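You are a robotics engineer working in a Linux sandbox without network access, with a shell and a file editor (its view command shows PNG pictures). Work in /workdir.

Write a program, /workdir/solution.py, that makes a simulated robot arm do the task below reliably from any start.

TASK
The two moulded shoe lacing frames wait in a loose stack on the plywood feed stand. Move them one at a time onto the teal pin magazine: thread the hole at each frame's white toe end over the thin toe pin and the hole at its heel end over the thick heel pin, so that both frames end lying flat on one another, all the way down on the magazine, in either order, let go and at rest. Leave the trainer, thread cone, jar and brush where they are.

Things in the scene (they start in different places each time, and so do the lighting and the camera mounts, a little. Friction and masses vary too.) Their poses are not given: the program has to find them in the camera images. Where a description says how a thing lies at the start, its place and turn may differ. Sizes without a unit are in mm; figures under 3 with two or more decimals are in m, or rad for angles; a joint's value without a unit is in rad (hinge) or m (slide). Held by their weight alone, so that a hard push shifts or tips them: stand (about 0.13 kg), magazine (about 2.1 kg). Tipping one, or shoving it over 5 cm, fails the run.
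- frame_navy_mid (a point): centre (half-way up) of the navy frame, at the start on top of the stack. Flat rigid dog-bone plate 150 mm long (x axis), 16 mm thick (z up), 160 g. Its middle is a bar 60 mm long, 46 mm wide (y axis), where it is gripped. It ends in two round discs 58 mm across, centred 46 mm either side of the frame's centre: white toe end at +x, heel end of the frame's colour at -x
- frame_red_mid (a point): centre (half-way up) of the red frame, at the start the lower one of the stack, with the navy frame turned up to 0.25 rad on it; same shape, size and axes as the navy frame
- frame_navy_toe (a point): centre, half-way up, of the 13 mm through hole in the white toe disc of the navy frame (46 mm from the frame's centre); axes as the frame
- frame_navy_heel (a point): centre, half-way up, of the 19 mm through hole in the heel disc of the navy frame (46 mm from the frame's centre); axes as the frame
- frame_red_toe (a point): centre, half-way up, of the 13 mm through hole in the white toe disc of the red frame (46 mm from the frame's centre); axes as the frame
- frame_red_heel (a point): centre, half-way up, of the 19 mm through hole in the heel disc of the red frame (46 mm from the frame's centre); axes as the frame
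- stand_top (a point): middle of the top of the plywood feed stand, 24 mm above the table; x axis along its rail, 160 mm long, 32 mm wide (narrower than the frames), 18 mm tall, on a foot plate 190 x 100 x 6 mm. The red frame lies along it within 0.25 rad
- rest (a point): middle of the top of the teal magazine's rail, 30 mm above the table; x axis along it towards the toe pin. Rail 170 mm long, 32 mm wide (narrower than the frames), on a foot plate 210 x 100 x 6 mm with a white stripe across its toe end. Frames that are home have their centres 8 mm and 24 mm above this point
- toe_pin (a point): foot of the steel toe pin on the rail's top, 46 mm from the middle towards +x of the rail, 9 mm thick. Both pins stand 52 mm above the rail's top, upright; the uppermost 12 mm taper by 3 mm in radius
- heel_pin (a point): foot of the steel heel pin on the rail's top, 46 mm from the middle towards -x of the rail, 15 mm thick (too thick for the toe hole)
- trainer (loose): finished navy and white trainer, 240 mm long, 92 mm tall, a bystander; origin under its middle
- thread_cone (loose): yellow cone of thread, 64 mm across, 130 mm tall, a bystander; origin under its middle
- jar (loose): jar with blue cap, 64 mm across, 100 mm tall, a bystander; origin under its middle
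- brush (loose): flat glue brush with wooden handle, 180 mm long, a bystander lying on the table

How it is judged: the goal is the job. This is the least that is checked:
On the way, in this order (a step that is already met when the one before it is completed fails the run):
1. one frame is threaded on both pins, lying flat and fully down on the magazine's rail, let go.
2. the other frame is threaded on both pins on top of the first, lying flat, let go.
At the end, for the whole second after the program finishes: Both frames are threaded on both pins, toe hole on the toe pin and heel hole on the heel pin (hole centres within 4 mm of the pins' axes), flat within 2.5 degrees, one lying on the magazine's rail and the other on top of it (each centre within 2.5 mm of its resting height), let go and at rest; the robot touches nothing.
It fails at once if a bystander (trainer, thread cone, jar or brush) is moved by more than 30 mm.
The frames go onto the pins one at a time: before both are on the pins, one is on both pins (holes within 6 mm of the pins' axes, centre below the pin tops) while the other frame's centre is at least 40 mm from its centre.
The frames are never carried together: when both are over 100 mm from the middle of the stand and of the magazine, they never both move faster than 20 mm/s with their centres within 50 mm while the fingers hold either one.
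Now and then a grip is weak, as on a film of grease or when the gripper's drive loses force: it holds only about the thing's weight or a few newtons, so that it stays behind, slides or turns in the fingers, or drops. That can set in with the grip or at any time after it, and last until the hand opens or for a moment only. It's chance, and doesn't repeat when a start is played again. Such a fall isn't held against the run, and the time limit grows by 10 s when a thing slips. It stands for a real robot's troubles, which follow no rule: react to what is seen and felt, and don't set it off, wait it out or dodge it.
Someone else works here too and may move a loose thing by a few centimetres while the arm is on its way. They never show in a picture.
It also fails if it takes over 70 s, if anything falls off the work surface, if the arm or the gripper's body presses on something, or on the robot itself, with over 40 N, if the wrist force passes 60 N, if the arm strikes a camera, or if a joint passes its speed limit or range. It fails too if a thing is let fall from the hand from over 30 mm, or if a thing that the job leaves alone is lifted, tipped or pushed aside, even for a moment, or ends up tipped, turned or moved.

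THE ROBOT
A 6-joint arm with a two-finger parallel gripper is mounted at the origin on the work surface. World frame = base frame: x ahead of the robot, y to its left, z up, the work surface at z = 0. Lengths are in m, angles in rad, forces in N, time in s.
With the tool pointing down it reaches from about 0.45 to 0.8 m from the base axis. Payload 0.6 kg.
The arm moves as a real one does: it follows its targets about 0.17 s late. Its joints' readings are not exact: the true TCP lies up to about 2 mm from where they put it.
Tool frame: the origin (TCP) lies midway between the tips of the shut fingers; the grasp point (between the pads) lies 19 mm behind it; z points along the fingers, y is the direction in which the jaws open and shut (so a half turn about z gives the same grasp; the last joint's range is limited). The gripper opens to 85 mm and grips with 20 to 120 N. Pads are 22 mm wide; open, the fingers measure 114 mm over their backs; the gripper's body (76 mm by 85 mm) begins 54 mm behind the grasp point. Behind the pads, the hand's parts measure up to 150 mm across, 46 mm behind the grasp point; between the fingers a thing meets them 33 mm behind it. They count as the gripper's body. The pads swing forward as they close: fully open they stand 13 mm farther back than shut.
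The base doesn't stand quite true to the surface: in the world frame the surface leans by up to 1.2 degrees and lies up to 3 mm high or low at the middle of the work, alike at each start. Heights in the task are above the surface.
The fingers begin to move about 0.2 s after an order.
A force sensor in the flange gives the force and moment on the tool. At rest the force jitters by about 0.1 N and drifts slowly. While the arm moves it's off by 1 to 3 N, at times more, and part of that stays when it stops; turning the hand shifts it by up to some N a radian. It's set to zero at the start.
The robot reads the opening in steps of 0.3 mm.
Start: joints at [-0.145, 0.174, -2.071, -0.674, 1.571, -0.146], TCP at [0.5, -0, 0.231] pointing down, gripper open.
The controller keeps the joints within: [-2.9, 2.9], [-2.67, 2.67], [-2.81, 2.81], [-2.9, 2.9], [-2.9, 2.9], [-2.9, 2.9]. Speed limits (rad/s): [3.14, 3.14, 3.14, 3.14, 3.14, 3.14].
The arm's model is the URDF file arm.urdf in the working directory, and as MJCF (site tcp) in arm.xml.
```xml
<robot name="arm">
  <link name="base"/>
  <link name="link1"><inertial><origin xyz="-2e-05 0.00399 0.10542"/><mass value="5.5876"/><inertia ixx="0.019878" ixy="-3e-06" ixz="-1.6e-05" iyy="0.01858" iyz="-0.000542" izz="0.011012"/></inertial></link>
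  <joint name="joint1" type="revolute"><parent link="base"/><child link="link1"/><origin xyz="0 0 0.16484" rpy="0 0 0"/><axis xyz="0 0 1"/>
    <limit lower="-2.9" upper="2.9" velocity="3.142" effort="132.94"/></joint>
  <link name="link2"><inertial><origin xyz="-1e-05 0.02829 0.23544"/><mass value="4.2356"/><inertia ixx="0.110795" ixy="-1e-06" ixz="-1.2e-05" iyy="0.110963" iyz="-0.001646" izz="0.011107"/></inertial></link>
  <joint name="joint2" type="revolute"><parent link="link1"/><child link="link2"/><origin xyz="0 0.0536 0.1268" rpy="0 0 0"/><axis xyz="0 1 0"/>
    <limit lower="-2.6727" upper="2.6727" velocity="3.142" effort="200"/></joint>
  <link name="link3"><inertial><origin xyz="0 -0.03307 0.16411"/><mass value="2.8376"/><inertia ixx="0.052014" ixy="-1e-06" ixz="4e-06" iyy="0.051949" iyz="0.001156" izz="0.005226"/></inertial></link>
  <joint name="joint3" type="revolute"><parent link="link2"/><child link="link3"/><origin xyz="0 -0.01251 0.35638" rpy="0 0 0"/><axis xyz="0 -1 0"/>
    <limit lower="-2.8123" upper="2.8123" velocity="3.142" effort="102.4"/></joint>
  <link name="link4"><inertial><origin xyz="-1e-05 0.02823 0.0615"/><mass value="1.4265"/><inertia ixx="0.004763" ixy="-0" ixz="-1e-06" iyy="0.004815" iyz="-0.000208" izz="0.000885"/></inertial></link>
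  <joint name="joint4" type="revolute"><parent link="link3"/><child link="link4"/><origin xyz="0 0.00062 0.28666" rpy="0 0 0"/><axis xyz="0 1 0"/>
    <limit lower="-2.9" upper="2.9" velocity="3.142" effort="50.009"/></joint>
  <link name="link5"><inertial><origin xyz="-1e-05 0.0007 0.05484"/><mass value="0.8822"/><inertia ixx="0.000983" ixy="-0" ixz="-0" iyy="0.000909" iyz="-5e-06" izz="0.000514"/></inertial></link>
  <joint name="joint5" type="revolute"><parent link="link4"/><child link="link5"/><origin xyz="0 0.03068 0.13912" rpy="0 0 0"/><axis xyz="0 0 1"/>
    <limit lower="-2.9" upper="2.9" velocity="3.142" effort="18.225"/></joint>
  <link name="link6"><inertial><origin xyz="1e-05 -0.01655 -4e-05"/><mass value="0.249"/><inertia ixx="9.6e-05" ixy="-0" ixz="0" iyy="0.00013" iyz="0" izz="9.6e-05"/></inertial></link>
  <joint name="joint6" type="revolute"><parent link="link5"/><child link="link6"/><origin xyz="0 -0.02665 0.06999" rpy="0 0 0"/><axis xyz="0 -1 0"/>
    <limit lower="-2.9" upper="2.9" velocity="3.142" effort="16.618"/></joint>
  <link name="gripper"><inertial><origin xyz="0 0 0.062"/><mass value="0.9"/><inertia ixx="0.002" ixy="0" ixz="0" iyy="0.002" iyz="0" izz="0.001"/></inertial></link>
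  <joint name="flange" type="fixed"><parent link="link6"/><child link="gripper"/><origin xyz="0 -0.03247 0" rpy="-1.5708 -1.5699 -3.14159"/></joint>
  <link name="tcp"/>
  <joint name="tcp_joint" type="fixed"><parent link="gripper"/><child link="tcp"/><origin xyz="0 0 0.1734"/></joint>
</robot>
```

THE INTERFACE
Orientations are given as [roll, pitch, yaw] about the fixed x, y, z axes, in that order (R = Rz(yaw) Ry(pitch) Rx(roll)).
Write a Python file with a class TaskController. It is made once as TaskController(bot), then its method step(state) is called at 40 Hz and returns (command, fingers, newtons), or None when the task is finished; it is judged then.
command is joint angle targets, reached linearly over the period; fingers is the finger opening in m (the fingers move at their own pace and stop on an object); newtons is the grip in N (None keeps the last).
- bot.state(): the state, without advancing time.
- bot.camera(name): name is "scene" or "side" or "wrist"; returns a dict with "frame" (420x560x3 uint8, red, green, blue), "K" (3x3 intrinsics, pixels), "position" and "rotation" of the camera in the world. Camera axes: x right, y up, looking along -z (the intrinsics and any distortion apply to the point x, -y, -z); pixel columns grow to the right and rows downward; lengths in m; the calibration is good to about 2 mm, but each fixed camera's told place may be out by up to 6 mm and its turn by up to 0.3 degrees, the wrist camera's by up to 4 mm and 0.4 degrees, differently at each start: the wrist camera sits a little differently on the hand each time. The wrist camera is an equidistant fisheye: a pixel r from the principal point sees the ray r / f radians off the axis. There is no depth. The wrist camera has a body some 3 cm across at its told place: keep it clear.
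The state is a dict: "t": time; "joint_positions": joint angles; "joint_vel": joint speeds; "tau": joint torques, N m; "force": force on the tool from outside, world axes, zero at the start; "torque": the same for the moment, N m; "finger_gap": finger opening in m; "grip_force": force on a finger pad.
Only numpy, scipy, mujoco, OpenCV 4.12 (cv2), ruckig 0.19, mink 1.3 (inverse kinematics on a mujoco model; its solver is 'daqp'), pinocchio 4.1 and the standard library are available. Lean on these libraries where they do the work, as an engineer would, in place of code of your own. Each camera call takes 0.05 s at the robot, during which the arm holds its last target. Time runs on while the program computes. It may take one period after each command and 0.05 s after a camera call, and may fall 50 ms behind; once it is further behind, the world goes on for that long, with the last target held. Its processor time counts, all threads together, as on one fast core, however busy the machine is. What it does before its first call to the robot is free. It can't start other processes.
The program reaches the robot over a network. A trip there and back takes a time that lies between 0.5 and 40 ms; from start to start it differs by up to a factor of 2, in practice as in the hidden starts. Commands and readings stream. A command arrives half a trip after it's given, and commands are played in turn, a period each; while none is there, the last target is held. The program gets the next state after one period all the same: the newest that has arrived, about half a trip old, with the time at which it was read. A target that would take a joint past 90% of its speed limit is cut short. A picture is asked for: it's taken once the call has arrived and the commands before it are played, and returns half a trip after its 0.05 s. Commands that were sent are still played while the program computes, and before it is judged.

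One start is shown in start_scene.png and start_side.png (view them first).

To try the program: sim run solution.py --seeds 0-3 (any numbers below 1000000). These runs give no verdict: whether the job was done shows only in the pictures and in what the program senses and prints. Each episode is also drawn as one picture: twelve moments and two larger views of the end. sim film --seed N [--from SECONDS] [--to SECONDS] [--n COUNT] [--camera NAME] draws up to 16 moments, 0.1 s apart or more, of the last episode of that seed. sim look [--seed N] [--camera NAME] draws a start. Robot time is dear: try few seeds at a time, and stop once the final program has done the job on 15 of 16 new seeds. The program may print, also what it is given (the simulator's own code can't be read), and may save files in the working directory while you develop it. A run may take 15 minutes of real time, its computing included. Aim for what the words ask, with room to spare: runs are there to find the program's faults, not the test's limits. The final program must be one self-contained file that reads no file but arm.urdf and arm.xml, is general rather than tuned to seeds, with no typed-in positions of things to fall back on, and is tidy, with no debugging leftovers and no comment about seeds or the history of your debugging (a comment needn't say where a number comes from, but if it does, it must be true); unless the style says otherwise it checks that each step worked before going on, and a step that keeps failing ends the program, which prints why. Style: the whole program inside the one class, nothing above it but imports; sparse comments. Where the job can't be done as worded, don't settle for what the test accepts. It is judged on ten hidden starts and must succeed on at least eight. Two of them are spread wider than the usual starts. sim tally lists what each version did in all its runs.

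View /workdir/start_scene.png

View /workdir/start_side.png

```bash
cd /workdir; ls -la; cat arm.xml; sim --help; nproc; python -V
```

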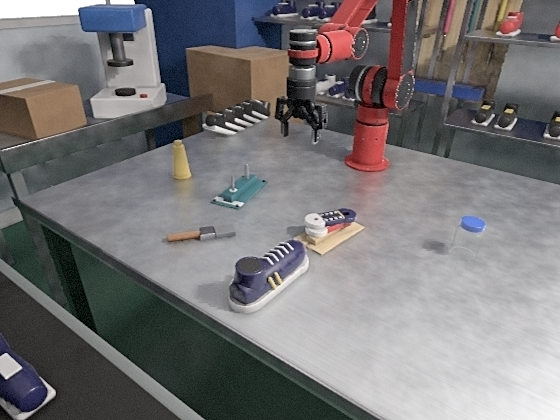

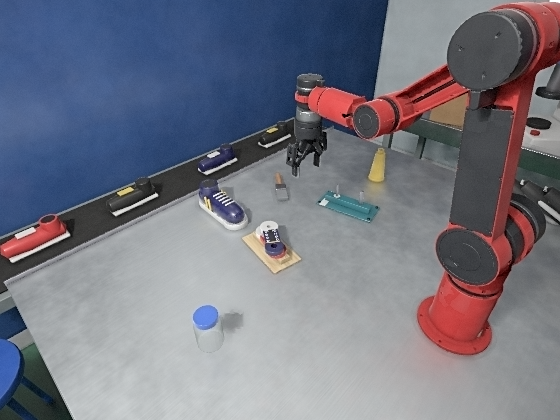

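```text
total 688
drwxr-xr-x  3 agent agent   4096 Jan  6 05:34 .
drwxr-xr-x 23 root  root    4096 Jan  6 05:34 ..
-rw-r--r--  1 agent agent   3061 Jan  1  1970 arm.urdf
-rw-r--r--  1 agent agent   2100 Jan  1  1970 arm.xml
drwxr-xr-x  2 agent agent   4096 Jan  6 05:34 pics
-rw-r--r--  1 agent agent 363678 Jan  1  1970 start_scene.png
-rw-r--r--  1 agent agent 318617 Jan  1  1970 start_side.png
<mujoco model="arm">
  <compiler angle="radian" eulerseq="XYZ"/>
  <worldbody>
    <body name="link1" pos="0 0 0.16484" euler="0 0 0">
      <joint name="joint1" axis="0 0 1" range="-2.9 2.9" armature="1.93"/>
      <inertial pos="-2e-05 0.00399 0.10542" mass="5.5876" fullinertia="0.019878 0.01858 0.011012 -3e-06 -1.6e-05 -0.000542"/>
      <body name="link2" pos="0 0.0536 0.1268" euler="0 0 0">
        <joint name="joint2" axis="0 1 0" range="-2.6727 2.6727" armature="3.21"/>
        <inertial pos="-1e-05 0.02829 0.23544" mass="4.2356" fullinertia="0.110795 0.110963 0.011107 -1e-06 -1.2e-05 -0.001646"/>
        <body name="link3" pos="0 -0.01251 0.35638" euler="0 0 0">
          <joint name="joint3" axis="0 -1 0" range="-2.8123 2.8123" armature="1.12"/>
          <inertial pos="0 -0.03307 0.16411" mass="2.8376" fullinertia="0.052014 0.051949 0.005226 -1e-06 4e-06 0.001156"/>
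          <body name="link4" pos="0 0.00062 0.28666" euler="0 0 0">
            <joint name="joint4" axis="0 1 0" range="-2.9 2.9" armature="0.336"/>
            <inertial pos="-1e-05 0.02823 0.0615" mass="1.4265" fullinertia="0.004763 0.004815 0.000885 -0 -1e-06 -0.000208"/>
            <body name="link5" pos="0 0.03068 0.13912" euler="0 0 0">
              <joint name="joint5" axis="0 0 1" range="-2.9 2.9" armature="0.106"/>
              <inertial pos="-1e-05 0.0007 0.05484" mass="0.8822" fullinertia="0.000983 0.000909 0.000514 -0 -0 -5e-06"/>
              <body name="link6" pos="0 -0.02665 0.06999" euler="0 0 0">
                <joint name="joint6" axis="0 -1 0" range="-2.9 2.9" armature="0.0956"/>
                <inertial pos="1e-05 -0.01655 -4e-05" mass="0.249" fullinertia="9.6e-05 0.00013 9.6e-05 -0 0 0"/>
                <body name="gripper" pos="0 -0.03247 0" euler="-1.5708 -1.5699 -3.14159">
                  <inertial pos="0 0 0.062" mass="0.9" diaginertia="0.002 0.002 0.001"/>
                  <site name="tcp" pos="0 0 0.1734"/>
                </body>
              </body>
            </body>
          </body>
        </body>
      </body>
    </body>
  </worldbody>
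</mujoco>usage: sim [-h] {run,look,film,tally} ...

positional arguments:
  {run,look,film,tally}

options:
  -h, --help            show this help message and exit
4
Python 3.13.15
```

```bash
cd /workdir; for c in run look film tally; do sim $c --help; done; ls pics; sim look --seed 0 --camera wrist; pip list 2>/dev/null
```

```text
usage: sim run [-h] [--seeds SEEDS] [--film] program

positional arguments:
  program

options:
  -h, --help     show this help message and exit
  --seeds SEEDS
  --film
usage: sim look [-h] [--seed SEED] [--camera CAMERA]

options:
  -h, --help       show this help message and exit
  --seed SEED
  --camera CAMERA
usage: sim film [-h] [--seed SEED] [--from START] [--to STOP] [--n N]
                [--camera CAMERA]

options:
  -h, --help       show this help message and exit
  --seed SEED
  --from START
  --to STOP
  --n N
  --camera CAMERA
usage: sim tally [-h] [program]

positional arguments:
  program

options:
  -h, --help  show this help message and exit
picture: /workdir/pics/look_1.png
```

View /workdir/pics/look_1.png

```bash
cd /workdir; for s in 1 2 3 4 5 6 7 8; do sim look --seed $s --camera scene; done;  python -c "
import cv2;print(cv2.imread('pics/look_1.png').shape, cv2.imread('pics/look_2.png').shape)
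import matplotlib"
```

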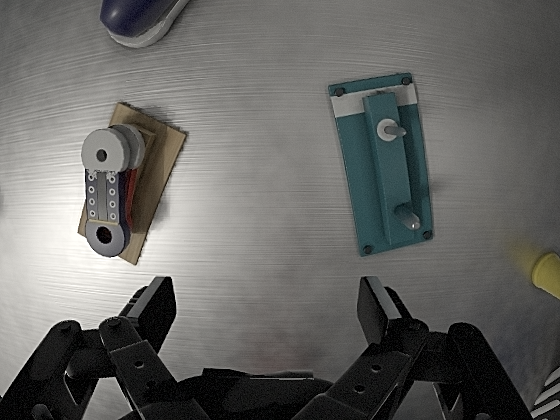

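```text
picture: /workdir/pics/look_2.png
picture: /workdir/pics/look_3.png
picture: /workdir/pics/look_4.png
picture: /workdir/pics/look_5.png
picture: /workdir/pics/look_6.png
picture: /workdir/pics/look_7.png
picture: /workdir/pics/look_8.png
picture: /workdir/pics/look_9.png
(420, 560, 3) (420, 560, 3)
Traceback (most recent call last):
  File "<string>", line 3, in <module>
    import matplotlib
ModuleNotFoundError: No module named 'matplotlib'
```

```bash
cd /workdir; for s in 1 2 3 4 5 6 7 8 9; do sim look --seed $s --camera wrist; done;  python -c "
import cv2,numpy as np
im=[cv2.imread(f'pics/look_{i}.png') for i in range(2,10)]+[cv2.imread('start_scene.png')]
cv2.imwrite('m1.png',np.vstack([np.hstack(im[i*3:i*3+3]) for i in range(3)]))
im=[cv2.imread(f'pics/look_{i}.png') for i in range(10,19)]
cv2.imwrite('m2.png',np.vstack([np.hstack(im[i*3:i*3+3]) for i in range(3)]))
"
```

View /workdir/m1.png

View /workdir/m2.png

```text
picture: /workdir/pics/look_10.png
picture: /workdir/pics/look_11.png
picture: /workdir/pics/look_12.png
picture: /workdir/pics/look_13.png
picture: /workdir/pics/look_14.png
picture: /workdir/pics/look_15.png
picture: /workdir/pics/look_16.png
picture: /workdir/pics/look_17.png
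picture: /workdir/pics/look_18.png
```

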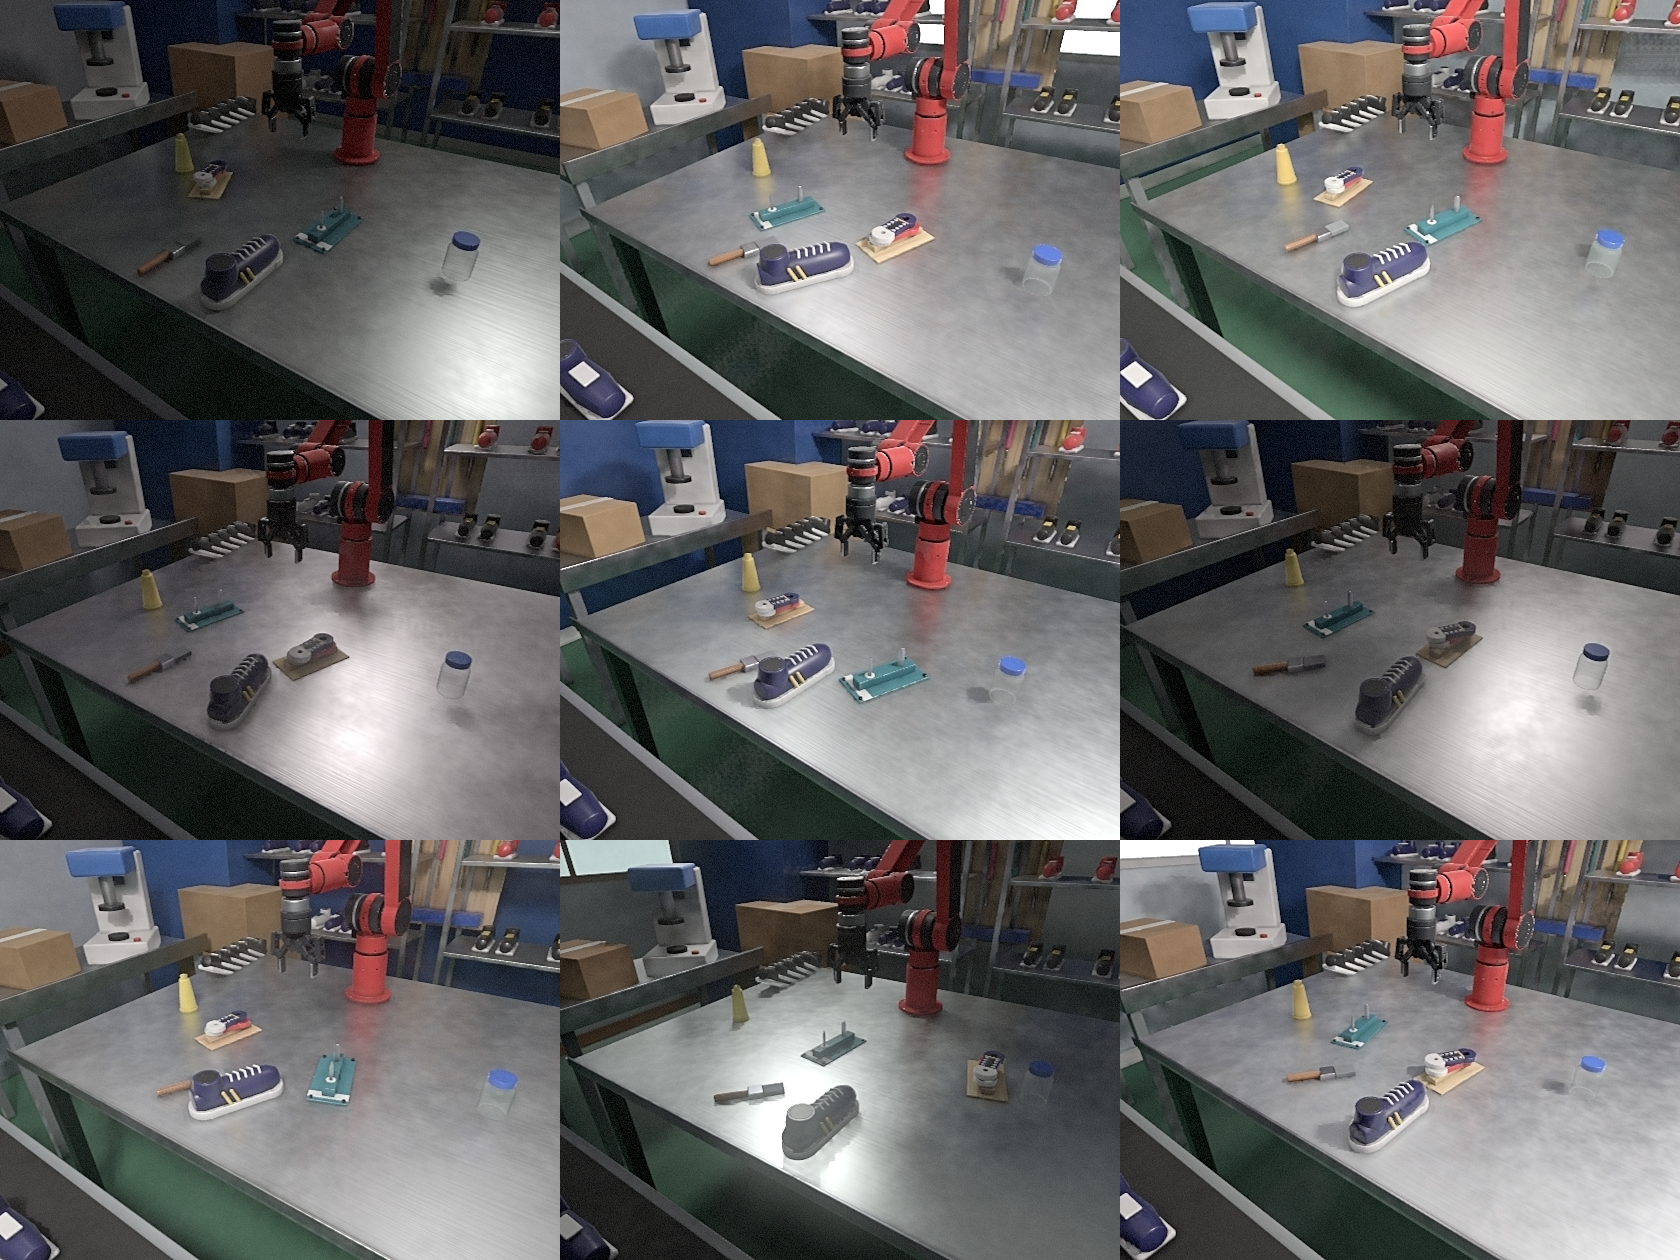

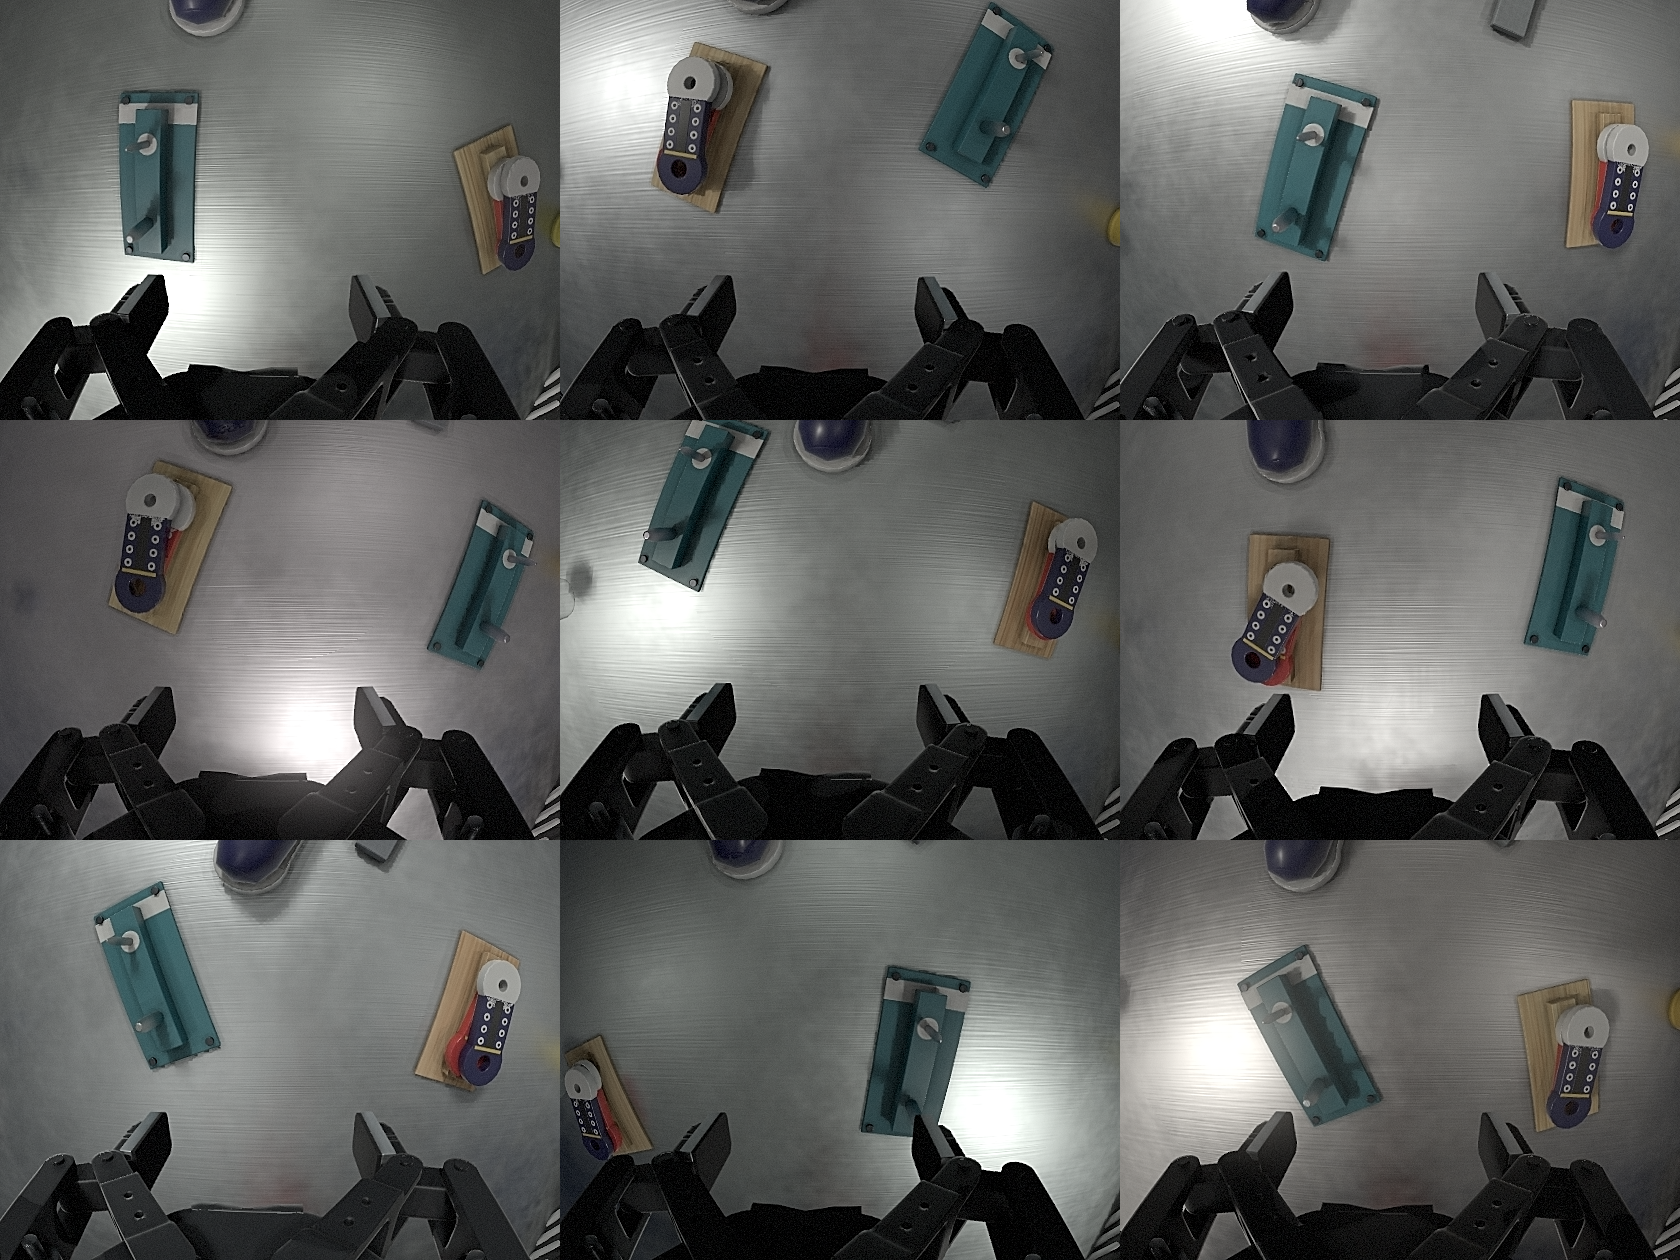

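```bash
cd /workdir; mkdir -p dev data; cat > dev/probe.py <<'E'
import numpy as np, mujoco, pickle, time, os
class TaskController:
    def __init__(s, bot):
        s.bot=bot
        m=mujoco.MjModel.from_xml_path('arm.xml'); d=mujoco.MjData(m)
        st=bot.state(); print(st, os.getcwd())
        d.qpos[:]=st['joint_positions']; mujoco.mj_kinematics(m,d)
        p=d.site_xpos[0]; R=d.site_xmat[0].reshape(3,3); print(p,R)
        out={}
        for n in ('scene','side','wrist'):
            c=bot.camera(n); out[n]=c
            print(n,{k:v for k,v in c.items() if k!='frame'})
        print(R.T@(np.array(c['position'])-p))
        print(R.T@np.array(c['rotation']) if np.size(c['rotation'])==9 else '')
        pickle.dump(out,open('data/probe.pkl','wb'))
    def step(s,st):
        print(st); return None
E
sim run dev/probe.py --seeds 0
```

```text
seed 0: ran (1.52 s)
  peaks (forces smoothed over 0.04 s; joint_speed as a share of its limit): {'wrist_N': 0.06, 'joint_speed': 0.0}
  printed:
    {'t': 0.0, 'joint_positions': array([-0.14544949,  0.17371429, -2.07996075, -0.66857759,  1.57076587,
           -0.14621247]), 'joint_vel': array([ 1.43251286e-03, -8.71103822e-04, -1.33929258e-03, -1.58253576e-03,
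           -3.19685570e-04,  4.27825522e-05]), 'tau': array([ 4.26280012e-01, -2.45755951e+01,  1.56118823e+01, -4.69386467e+00,
            4.27456451e-03,  2.03466846e-02]), 'force': array([0., 0., 0.]), 'torque': array([-4.67192297e-05, -6.57354488e-04,  3.97640566e-04]), 'grip_force': 0.0, 'finger_gap': 0.085544} /workdir
    [0.49505976 0.0006369  0.22627898] [[ 9.99899815e-01 -1.47553735e-04 -1.41540553e-02]
     [-1.18669307e-04 -9.99997909e-01  2.04153563e-03]
     [-1.41543270e-02 -2.03965145e-03 -9.99897742e-01]]
    scene {'K': array([[389.9849682 ,   0.        , 279.03235321],
           [  0.        , 389.9849682 , 212.66383093],
           [  0.        ,   0.        ,   1.        ]]), 'position': array([1.3190135 , 0.53257338, 0.63163925]), 'rotation': array([1.00098723, 0.01230503, 2.17267108])}
    side {'K': array([[350.24621465,   0.        , 280.5244867 ],
           [  0.        , 350.24621465, 208.47221746],
           [  0.        ,   0.        ,   1.        ]]), 'position': array([-0.08906294,  0.66915493,  0.73296373]), 'rotation': array([ 0.95316254, -0.01485295, -2.33755156])}
    wrist {'K': array([[325.1922621 ,   0.        , 279.68320613],
           [  0.        , 325.1922621 , 217.51011799],
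           [  0.        ,   0.        ,   1.        ]]), 'position': array([ 0.56968967, -0.00849578,  0.36814941]), 'rotation': array([-0.30447139,  0.00169731, -1.57069975])}
    [ 0.07261544  0.00883228 -0.14293088]
    
    {'t': 0.2167, 'joint_positions': array([-0.14546934,  0.17373149, -2.07997786, -0.66857775,  1.570752  ,
           -0.1462026 ]), 'joint_vel': array([ 1.28858365e-03,  8.61606726e-04,  6.63707204e-05,  3.95767880e-04,
           -5.86125400e-04,  9.51437260e-04]), 'tau': array([ 3.55955764e-01, -2.47417456e+01,  1.56205317e+01, -4.58734787e+00,
            2.46792228e-02, -1.00028444e-02]), 'force': array([-0.12862097,  0.02284838,  0.00791258]), 'torque': array([-0.00669074,  0.01054028, -0.00247631]), 'grip_force': 0.0, 'finger_gap': 0.085544}
1 run
```

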